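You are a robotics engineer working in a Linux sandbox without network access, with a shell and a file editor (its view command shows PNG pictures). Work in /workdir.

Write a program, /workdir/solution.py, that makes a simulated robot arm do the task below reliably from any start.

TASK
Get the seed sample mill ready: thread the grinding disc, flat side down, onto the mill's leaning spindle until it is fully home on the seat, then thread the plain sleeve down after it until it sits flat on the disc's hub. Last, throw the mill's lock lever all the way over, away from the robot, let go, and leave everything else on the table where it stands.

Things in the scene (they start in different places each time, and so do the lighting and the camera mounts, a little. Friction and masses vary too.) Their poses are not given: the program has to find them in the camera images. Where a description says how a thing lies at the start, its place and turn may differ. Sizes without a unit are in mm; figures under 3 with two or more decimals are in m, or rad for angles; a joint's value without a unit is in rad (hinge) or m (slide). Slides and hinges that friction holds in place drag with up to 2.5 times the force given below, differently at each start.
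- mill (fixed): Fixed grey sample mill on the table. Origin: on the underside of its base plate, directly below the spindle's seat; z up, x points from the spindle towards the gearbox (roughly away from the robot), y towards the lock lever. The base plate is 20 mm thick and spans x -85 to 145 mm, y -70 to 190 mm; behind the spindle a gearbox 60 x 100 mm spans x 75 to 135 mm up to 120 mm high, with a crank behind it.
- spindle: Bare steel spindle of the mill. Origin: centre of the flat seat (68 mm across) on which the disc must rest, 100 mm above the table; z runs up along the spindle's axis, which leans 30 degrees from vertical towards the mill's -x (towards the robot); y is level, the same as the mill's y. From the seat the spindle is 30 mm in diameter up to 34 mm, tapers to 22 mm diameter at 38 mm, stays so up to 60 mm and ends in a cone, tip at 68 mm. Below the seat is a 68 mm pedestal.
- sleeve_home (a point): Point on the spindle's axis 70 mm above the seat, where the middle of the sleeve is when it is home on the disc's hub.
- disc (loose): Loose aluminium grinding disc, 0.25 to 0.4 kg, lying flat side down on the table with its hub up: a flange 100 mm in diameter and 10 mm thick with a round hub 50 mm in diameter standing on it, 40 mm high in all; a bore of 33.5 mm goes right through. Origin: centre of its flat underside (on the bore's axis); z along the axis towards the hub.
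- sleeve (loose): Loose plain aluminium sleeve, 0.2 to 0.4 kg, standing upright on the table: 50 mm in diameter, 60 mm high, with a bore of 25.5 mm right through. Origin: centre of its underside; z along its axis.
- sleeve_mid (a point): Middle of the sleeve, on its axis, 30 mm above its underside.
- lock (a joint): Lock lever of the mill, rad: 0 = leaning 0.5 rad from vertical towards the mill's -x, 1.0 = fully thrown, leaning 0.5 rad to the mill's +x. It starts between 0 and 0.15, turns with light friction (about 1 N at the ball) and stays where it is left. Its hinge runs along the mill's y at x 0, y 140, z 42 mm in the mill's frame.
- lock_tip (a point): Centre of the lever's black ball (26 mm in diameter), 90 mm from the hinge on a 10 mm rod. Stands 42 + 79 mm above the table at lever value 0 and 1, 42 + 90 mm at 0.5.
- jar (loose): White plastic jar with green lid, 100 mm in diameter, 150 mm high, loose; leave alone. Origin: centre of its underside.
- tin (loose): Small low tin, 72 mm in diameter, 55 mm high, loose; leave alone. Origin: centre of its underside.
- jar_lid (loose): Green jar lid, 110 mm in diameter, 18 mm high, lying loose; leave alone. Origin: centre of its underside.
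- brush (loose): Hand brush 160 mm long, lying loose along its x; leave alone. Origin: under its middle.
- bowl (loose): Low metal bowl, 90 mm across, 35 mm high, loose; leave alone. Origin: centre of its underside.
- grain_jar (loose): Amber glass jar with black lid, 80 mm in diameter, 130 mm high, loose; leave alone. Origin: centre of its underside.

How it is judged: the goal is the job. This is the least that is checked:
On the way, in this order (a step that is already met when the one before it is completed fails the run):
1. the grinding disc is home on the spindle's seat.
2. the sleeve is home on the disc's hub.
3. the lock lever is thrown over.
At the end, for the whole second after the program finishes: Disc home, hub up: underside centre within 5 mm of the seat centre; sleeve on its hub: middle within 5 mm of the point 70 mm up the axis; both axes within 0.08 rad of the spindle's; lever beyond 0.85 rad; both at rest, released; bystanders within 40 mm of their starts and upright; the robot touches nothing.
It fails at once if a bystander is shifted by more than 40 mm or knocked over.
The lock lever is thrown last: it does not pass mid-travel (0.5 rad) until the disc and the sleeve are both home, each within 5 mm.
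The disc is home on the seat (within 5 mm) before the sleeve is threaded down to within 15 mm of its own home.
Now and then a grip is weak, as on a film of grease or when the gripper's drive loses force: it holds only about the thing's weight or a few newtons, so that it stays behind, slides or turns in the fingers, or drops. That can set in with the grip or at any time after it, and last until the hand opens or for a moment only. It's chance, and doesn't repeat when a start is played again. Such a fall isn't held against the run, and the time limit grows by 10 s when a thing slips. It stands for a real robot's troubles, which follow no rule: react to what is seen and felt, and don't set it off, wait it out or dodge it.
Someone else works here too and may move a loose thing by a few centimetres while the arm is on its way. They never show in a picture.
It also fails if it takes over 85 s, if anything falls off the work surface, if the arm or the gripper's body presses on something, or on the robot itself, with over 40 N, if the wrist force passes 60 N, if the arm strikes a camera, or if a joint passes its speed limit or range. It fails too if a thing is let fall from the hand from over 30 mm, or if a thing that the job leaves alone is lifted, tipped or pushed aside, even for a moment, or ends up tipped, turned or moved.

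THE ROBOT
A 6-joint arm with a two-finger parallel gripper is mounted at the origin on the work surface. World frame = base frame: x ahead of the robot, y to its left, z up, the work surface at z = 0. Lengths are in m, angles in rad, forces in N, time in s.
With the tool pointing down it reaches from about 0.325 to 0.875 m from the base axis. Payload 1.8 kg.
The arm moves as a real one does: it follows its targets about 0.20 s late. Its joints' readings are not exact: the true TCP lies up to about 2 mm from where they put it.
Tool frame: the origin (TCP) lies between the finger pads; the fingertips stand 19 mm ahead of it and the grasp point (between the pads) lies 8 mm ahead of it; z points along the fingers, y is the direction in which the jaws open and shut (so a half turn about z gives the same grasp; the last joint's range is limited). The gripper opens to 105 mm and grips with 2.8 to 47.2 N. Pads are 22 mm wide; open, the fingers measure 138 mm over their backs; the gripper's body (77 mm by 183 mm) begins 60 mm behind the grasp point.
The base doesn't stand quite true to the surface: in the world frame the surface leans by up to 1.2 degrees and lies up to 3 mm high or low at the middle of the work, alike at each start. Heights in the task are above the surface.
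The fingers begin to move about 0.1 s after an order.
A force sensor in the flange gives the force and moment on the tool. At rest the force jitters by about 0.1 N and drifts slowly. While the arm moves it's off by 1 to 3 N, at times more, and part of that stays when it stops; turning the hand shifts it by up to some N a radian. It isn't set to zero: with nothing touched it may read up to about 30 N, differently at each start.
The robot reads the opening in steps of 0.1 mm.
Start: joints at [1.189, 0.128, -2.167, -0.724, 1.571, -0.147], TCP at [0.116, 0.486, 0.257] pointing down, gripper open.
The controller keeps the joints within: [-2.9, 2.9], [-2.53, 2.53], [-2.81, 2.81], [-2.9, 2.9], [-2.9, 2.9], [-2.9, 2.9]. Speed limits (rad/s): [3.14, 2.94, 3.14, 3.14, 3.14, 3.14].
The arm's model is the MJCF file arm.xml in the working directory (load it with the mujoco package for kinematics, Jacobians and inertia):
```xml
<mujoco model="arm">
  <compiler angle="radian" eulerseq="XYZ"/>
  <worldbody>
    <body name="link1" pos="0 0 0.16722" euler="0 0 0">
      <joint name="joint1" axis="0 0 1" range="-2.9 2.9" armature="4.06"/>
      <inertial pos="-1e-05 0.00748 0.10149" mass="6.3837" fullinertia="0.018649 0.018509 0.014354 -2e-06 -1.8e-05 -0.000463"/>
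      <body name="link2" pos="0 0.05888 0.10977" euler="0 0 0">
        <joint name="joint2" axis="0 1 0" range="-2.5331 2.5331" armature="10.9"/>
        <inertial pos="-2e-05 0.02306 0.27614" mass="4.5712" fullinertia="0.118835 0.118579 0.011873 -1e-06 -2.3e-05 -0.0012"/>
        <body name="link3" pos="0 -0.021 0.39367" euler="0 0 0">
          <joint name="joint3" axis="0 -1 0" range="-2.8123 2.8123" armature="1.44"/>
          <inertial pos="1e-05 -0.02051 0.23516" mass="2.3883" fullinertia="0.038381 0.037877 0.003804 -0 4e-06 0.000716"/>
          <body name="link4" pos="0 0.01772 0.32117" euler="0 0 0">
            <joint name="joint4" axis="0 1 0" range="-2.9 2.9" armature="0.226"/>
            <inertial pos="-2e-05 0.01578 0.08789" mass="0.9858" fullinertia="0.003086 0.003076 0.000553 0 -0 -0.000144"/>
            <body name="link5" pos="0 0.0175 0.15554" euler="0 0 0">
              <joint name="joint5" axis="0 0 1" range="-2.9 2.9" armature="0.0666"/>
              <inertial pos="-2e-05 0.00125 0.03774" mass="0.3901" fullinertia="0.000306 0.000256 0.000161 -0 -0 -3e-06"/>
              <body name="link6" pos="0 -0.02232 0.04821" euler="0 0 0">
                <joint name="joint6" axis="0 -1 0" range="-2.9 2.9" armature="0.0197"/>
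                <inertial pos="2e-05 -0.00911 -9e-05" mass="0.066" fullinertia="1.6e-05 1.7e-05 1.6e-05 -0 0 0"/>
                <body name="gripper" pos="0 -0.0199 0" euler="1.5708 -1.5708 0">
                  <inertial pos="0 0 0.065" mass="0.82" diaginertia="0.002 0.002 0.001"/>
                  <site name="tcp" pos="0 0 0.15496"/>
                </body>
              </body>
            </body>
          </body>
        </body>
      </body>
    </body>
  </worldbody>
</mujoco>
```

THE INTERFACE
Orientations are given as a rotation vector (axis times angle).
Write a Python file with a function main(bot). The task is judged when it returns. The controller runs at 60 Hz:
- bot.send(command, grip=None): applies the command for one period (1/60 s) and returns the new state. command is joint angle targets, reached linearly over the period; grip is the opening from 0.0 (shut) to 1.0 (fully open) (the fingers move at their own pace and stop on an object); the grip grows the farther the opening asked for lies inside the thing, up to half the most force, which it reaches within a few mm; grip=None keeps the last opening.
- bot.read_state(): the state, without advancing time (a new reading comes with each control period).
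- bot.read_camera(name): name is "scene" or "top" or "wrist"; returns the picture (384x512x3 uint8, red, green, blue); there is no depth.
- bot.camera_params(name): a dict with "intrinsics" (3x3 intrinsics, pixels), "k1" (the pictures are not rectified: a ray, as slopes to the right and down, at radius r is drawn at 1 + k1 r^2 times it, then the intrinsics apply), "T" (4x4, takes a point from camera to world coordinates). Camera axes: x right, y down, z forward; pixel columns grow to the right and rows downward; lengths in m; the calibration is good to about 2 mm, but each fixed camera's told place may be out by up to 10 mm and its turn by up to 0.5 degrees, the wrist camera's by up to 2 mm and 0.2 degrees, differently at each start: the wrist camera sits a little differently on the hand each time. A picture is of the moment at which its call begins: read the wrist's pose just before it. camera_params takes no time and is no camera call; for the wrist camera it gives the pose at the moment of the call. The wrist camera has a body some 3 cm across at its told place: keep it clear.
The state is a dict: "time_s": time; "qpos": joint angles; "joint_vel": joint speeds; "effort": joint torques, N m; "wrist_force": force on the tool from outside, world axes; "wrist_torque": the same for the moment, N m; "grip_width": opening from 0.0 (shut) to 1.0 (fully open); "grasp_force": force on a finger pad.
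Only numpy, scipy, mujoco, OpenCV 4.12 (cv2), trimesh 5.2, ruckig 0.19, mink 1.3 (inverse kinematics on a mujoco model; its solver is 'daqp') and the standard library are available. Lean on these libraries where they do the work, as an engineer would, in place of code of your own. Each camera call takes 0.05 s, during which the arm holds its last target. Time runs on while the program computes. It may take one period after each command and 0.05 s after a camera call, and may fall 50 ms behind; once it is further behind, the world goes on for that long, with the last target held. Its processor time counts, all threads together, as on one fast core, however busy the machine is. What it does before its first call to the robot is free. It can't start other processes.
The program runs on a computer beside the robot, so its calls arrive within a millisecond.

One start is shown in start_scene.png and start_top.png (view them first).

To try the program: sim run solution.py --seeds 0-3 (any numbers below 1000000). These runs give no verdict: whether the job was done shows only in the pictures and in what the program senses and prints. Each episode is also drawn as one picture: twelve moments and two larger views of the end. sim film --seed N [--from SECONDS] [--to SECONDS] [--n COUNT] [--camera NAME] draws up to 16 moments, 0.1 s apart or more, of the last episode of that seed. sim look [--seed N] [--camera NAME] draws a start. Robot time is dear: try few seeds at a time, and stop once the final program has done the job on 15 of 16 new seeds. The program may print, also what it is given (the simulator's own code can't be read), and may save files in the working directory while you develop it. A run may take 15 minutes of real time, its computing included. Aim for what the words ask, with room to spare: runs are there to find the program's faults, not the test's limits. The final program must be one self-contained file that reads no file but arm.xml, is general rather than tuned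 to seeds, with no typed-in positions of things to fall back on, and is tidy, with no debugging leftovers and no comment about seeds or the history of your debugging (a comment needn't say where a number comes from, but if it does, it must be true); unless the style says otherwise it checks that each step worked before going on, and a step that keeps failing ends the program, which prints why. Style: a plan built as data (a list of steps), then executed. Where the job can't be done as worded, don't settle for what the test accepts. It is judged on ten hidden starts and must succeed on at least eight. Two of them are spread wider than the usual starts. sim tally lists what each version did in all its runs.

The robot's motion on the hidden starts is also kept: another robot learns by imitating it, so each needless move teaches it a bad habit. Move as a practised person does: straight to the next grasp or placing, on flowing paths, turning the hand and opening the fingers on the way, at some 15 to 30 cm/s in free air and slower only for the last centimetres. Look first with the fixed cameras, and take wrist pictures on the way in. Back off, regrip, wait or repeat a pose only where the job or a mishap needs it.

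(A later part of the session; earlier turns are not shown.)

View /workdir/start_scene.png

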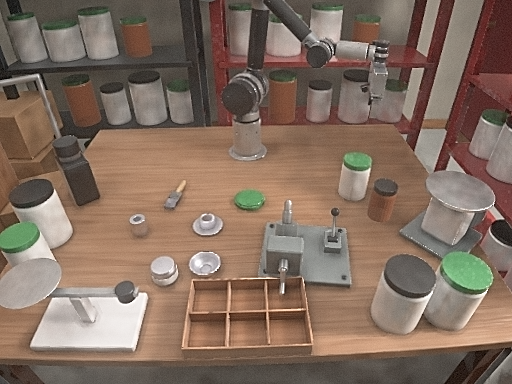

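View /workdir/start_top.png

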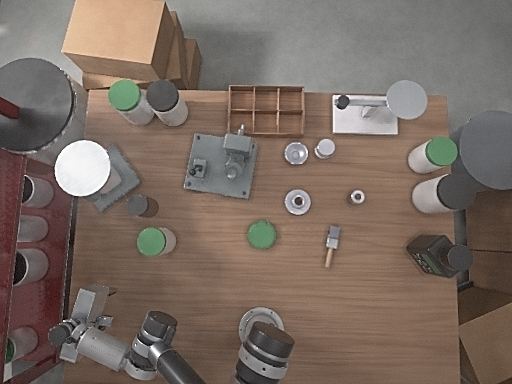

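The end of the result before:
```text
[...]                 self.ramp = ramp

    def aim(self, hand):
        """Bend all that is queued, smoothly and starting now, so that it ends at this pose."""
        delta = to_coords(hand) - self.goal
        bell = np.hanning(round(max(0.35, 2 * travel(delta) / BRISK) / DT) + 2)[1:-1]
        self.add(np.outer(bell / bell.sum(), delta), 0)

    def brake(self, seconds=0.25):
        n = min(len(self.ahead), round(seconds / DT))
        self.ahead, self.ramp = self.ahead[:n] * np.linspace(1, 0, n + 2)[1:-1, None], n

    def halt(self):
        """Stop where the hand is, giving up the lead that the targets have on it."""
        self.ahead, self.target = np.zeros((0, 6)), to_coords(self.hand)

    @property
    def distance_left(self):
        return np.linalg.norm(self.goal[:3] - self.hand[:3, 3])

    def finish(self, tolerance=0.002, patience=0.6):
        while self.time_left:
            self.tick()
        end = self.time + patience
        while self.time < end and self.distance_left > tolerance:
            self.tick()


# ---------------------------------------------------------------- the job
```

```bash
cd /workdir && cat p1.py p2.py p3.py | cmp - solution.py && time sim run solution.py --seeds 200-207 2>&1 | tail -100
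```

```text
seed 200: ran (26.81 s, 0.19 s of it while the program computed)
  peaks (forces smoothed over 0.04 s; joint_speed as a share of its limit): {'wrist_N': 19.91, 'joint_speed': 0.32}
  printed:
    Done at 25.5 s: disc and sleeve home, lever at 1.00 rad.
seed 201: ran (25.4 s, 0.2 s of it while the program computed)
  peaks (forces smoothed over 0.04 s; joint_speed as a share of its limit): {'wrist_N': 19.03, 'joint_speed': 0.51}
  printed:
    Done at 24.1 s: disc and sleeve home, lever at 0.99 rad.
seed 202: ran (25.07 s, 0.19 s of it while the program computed)
  peaks (forces smoothed over 0.04 s; joint_speed as a share of its limit): {'wrist_N': 14.45, 'joint_speed': 0.49}
  printed:
    Done at 23.7 s: disc and sleeve home, lever at 1.00 rad.
seed 203: ran (26.55 s, 0.2 s of it while the program computed)
  peaks (forces smoothed over 0.04 s; joint_speed as a share of its limit): {'wrist_N': 17.45, 'joint_speed': 0.51}; upsets: ['disc was moved 23 mm at 4.4 s']
  printed:
    Done at 25.2 s: disc and sleeve home, lever at 0.98 rad.
seed 204: ran (25.86 s, 0.17 s of it while the program computed)
  peaks (forces smoothed over 0.04 s; joint_speed as a share of its limit): {'wrist_N': 16.25, 'joint_speed': 0.5}
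  printed:
    Done at 24.5 s: disc and sleeve home, lever at 1.01 rad.
seed 205: ran (26.01 s, 0.16 s of it while the program computed)
  peaks (forces smoothed over 0.04 s; joint_speed as a share of its limit): {'wrist_N': 18.45, 'joint_speed': 0.53}; upsets: ['disc was moved 21 mm at 4.1 s']
  printed:
    Done at 24.7 s: disc and sleeve home, lever at 0.99 rad.
seed 206: ran (23.92 s, 0.12 s of it while the program computed)
  peaks (forces smoothed over 0.04 s; joint_speed as a share of its limit): {'wrist_N': 18.98, 'joint_speed': 0.53}; upsets: ['disc was moved 22 mm at 4.6 s']
  printed:
    Done at 22.6 s: disc and sleeve home, lever at 0.97 rad.
seed 207: ran (25.07 s, 0.2 s of it while the program computed)
  peaks (forces smoothed over 0.04 s; joint_speed as a share of its limit): {'wrist_N': 18.67, 'joint_speed': 0.55}; upsets: ['disc was moved 16 mm at 3.8 s']
  printed:
    Done at 23.7 s: disc and sleeve home, lever at 1.00 rad.
seed 200 drawn, picture: /workdir/pics/film_60_200.png
seed 201 drawn, picture: /workdir/pics/film_60_201.png
seed 202 drawn, picture: /workdir/pics/film_60_202.png
seed 203 drawn, picture: /workdir/pics/film_60_203.png
seed 204 drawn, picture: /workdir/pics/film_60_204.png
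seed 205 drawn, picture: /workdir/pics/film_60_205.png
seed 206 drawn, picture: /workdir/pics/film_60_206.png
seed 207 drawn, picture: /workdir/pics/film_60_207.png
8 run

real	2m17.936s
user	0m0.031s
sys	0m0.009s
```

```bash
cd /workdir && time sim run solution.py --seeds 208-215 2>&1 | tail -100
```

View /workdir/pics/film_60_203.png

```text
seed 208: ran (24.83 s, 0.15 s of it while the program computed)
  peaks (forces smoothed over 0.04 s; joint_speed as a share of its limit): {'wrist_N': 18.59, 'joint_speed': 0.53}
  printed:
    Done at 23.5 s: disc and sleeve home, lever at 1.00 rad.
seed 209: ran (25.5 s, 0.18 s of it while the program computed)
  peaks (forces smoothed over 0.04 s; joint_speed as a share of its limit): {'wrist_N': 14.93, 'joint_speed': 0.5}
  printed:
    Done at 24.1 s: disc and sleeve home, lever at 1.01 rad.
seed 210: ran (26.37 s, 0.28 s of it while the program computed)
  peaks (forces smoothed over 0.04 s; joint_speed as a share of its limit): {'wrist_N': 17.53, 'joint_speed': 0.55}; upsets: ['disc was moved 23 mm at 5.1 s']
  printed:
    Done at 25.0 s: disc and sleeve home, lever at 1.00 rad.
seed 211: ran (25.72 s, 0.2 s of it while the program computed)
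  peaks (forces smoothed over 0.04 s; joint_speed as a share of its limit): {'wrist_N': 19.64, 'joint_speed': 0.53}; upsets: ['disc was moved 22 mm at 3.7 s']
  printed:
    Done at 24.4 s: disc and sleeve home, lever at 0.99 rad.
seed 212: ran (25.66 s, 0.17 s of it while the program computed)
  peaks (forces smoothed over 0.04 s; joint_speed as a share of its limit): {'wrist_N': 16.93, 'joint_speed': 0.53}
  printed:
    Done at 24.3 s: disc and sleeve home, lever at 1.00 rad.
seed 213: ran (25.87 s, 0.17 s of it while the program computed)
  peaks (forces smoothed over 0.04 s; joint_speed as a share of its limit): {'wrist_N': 17.22, 'joint_speed': 0.52}
  printed:
    Done at 24.5 s: disc and sleeve home, lever at 1.00 rad.
seed 214: ran (24.77 s, 0.19 s of it while the program computed)
  peaks (forces smoothed over 0.04 s; joint_speed as a share of its limit): {'wrist_N': 18.71, 'joint_speed': 0.53}; upsets: ['disc was moved 24 mm at 3.6 s']
  printed:
    Done at 23.4 s: disc and sleeve home, lever at 0.98 rad.
seed 215: ran (26.04 s, 0.17 s of it while the program computed)
  peaks (forces smoothed over 0.04 s; joint_speed as a share of its limit): {'wrist_N': 19.7, 'joint_speed': 0.57}; upsets: ['disc was moved 25 mm at 4.5 s']
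  printed:
    Done at 24.7 s: disc and sleeve home, lever at 1.00 rad.
seed 208 drawn, picture: /workdir/pics/film_68_208.png
seed 209 drawn, picture: /workdir/pics/film_68_209.png
seed 210 drawn, picture: /workdir/pics/film_68_210.png
seed 211 drawn, picture: /workdir/pics/film_68_211.png
seed 212 drawn, picture: /workdir/pics/film_68_212.png
seed 213 drawn, picture: /workdir/pics/film_68_213.png
seed 214 drawn, picture: /workdir/pics/film_68_214.png
seed 215 drawn, picture: /workdir/pics/film_68_215.png
8 run

real	2m18.412s
user	0m0.054s
sys	0m0.010s
```

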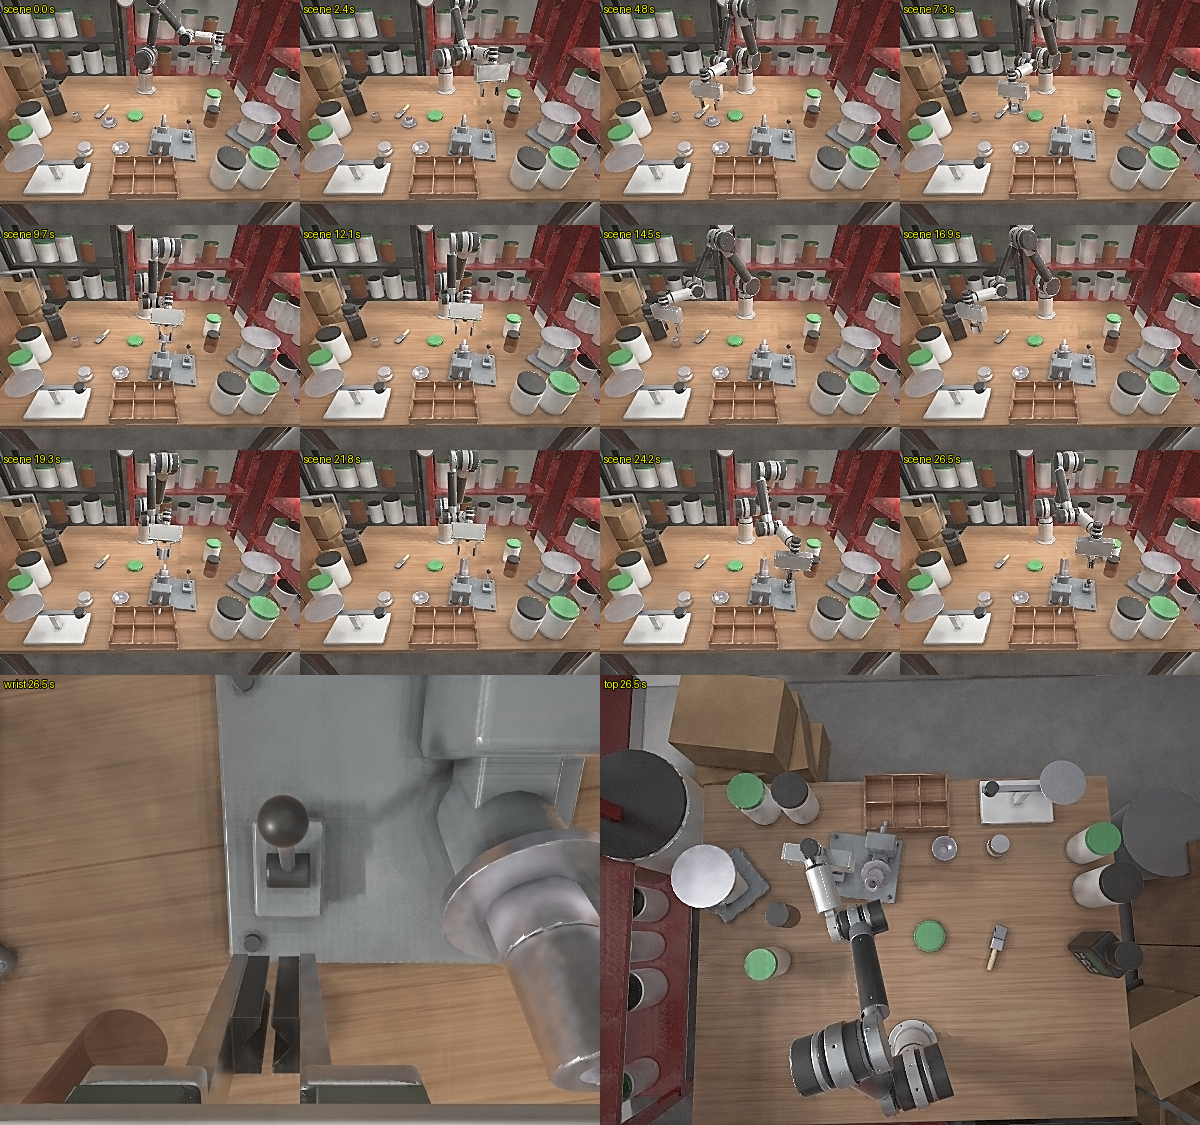

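```bash
cd /workdir && python - <<'E'
import cv2,glob,numpy as np
W,T=[],[]
for s in range(200,216):
    im=cv2.imread(sorted(glob.glob(f'pics/film_*_{s}.png'))[-1])
    w=cv2.resize(im[675:,:600],(400,300),interpolation=cv2.INTER_AREA)
    cv2.putText(w,str(s),(330,25),0,0.8,(0,255,255),2);W.append(w)
    a=im[0:225,0:300];b=im[450:675,900:1200]
    t=np.hstack([a[60:200,20:280],b[60:200,20:280]]).copy();cv2.putText(t,str(s),(5,20),0,0.6,(0,255,255),2);T.append(t)
cv2.imwrite('/tmp/w.png',np.vstack([np.hstack(W[i:i+4]) for i in range(0,16,4)]))
cv2.imwrite('/tmp/t.png',cv2.resize(np.vstack([np.hstack(T[i:i+2]) for i in range(0,16,2)]),None,fx=1.4,fy=1.4,interpolation=cv2.INTER_CUBIC))
E
sim tally | tail -30
```

View /tmp/w.png

View /tmp/t.png

```text
versions 1-7: 32 runs
version 8, dev.py: 1 runs, on seeds 30; peak wrist force 19 N, highest fall 0 mm, largest shift of a thing to be left alone 0 mm
version 9, dev.py: 1 runs, on seeds 31; peak wrist force 30 N, highest fall 0 mm, largest shift of a thing to be left alone 0 mm
version 10, dev.py: 1 runs, on seeds 32; peak wrist force 27 N, highest fall 0 mm, largest shift of a thing to be left alone 0 mm
version 11, dev.py: 2 runs, on seeds 1,32; peak wrist force 21 N, highest fall 0 mm, largest shift of a thing to be left alone 0 mm
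version 12, dev.py: 2 runs, on seeds 22-23; peak wrist force 34 N, highest fall 117 mm, largest shift of a thing to be left alone 0 mm
version 13, dev.py: 2 runs, on seeds 32-33; peak wrist force 34 N, highest fall 114 mm, largest shift of a thing to be left alone 0 mm
version 14, dev.py: 1 runs, on seeds 23; peak wrist force 25 N, highest fall 122 mm, largest shift of a thing to be left alone 0 mm
version 15, dev.py: 2 runs, on seeds 34-35; peak wrist force 22 N, highest fall 90 mm, largest shift of a thing to be left alone 0 mm
version 16, dev.py: 6 runs, on seeds 100-105; peak wrist force 19 N, highest fall 0 mm, largest shift of a thing to be left alone 0 mm
version 17, dev.py: 1 runs, on seeds 34; peak wrist force 22 N, highest fall 116 mm, largest shift of a thing to be left alone 0 mm
version 18, dev.py: 1 runs, on seeds 23; peak wrist force 21 N, highest fall 122 mm, largest shift of a thing to be left alone 0 mm
version 19, solution.py as it stands: 16 runs, on seeds 200-215; peak wrist force 20 N, highest fall 0 mm, largest shift of a thing to be left alone 0 mm
```

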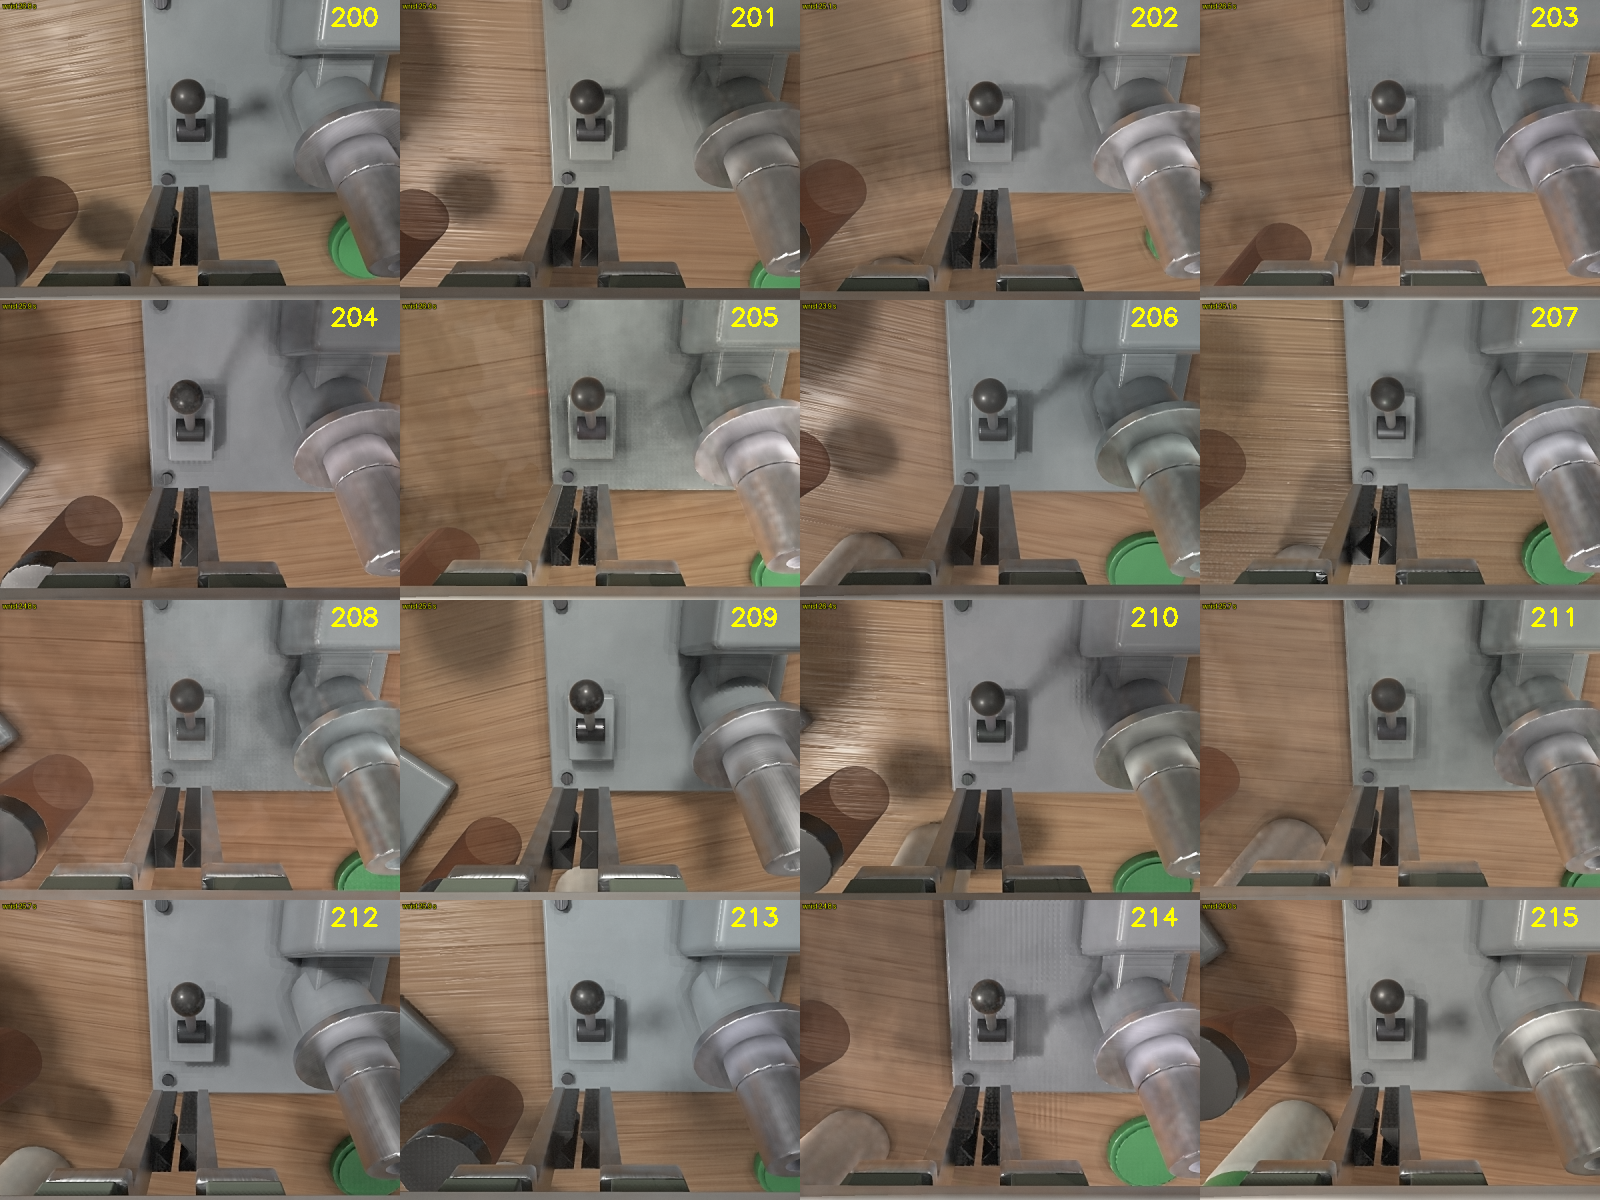

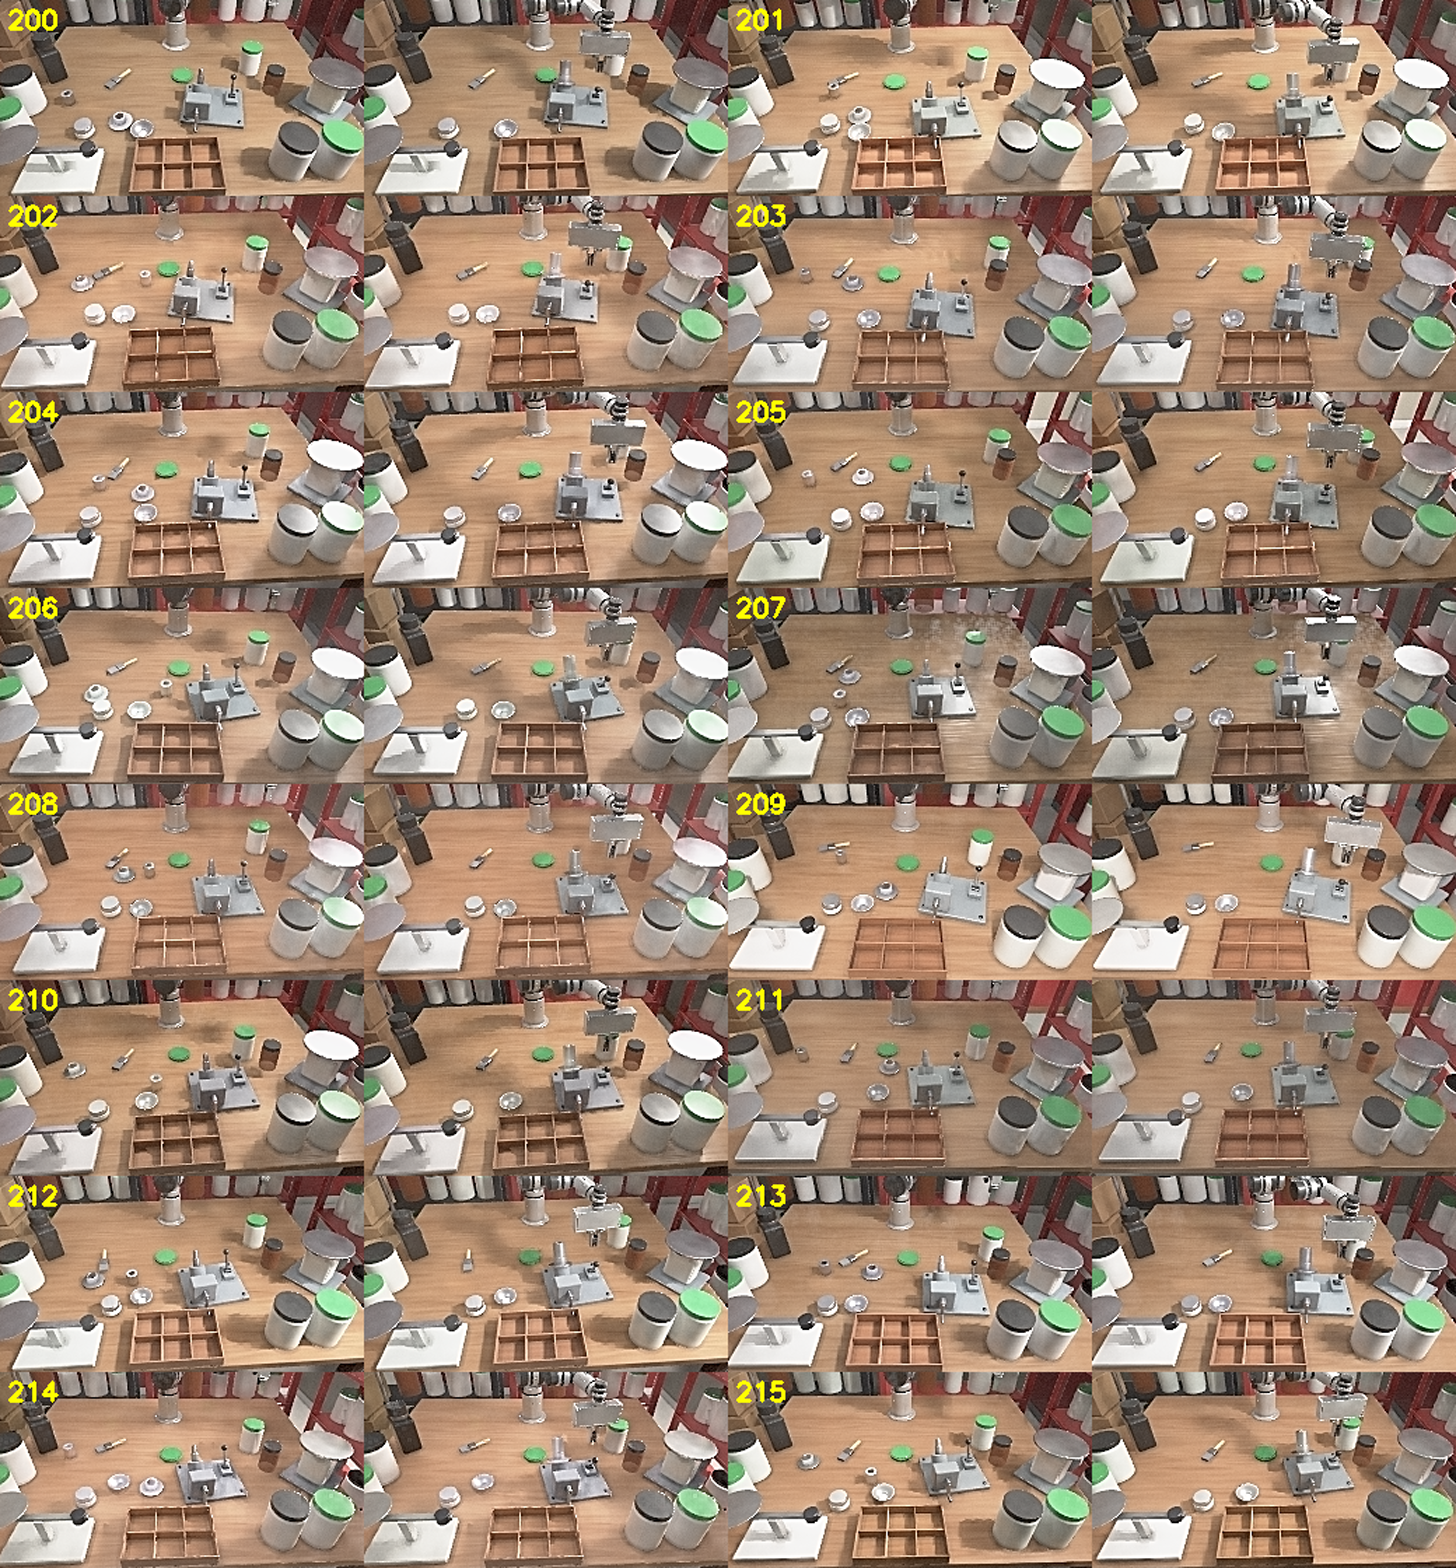

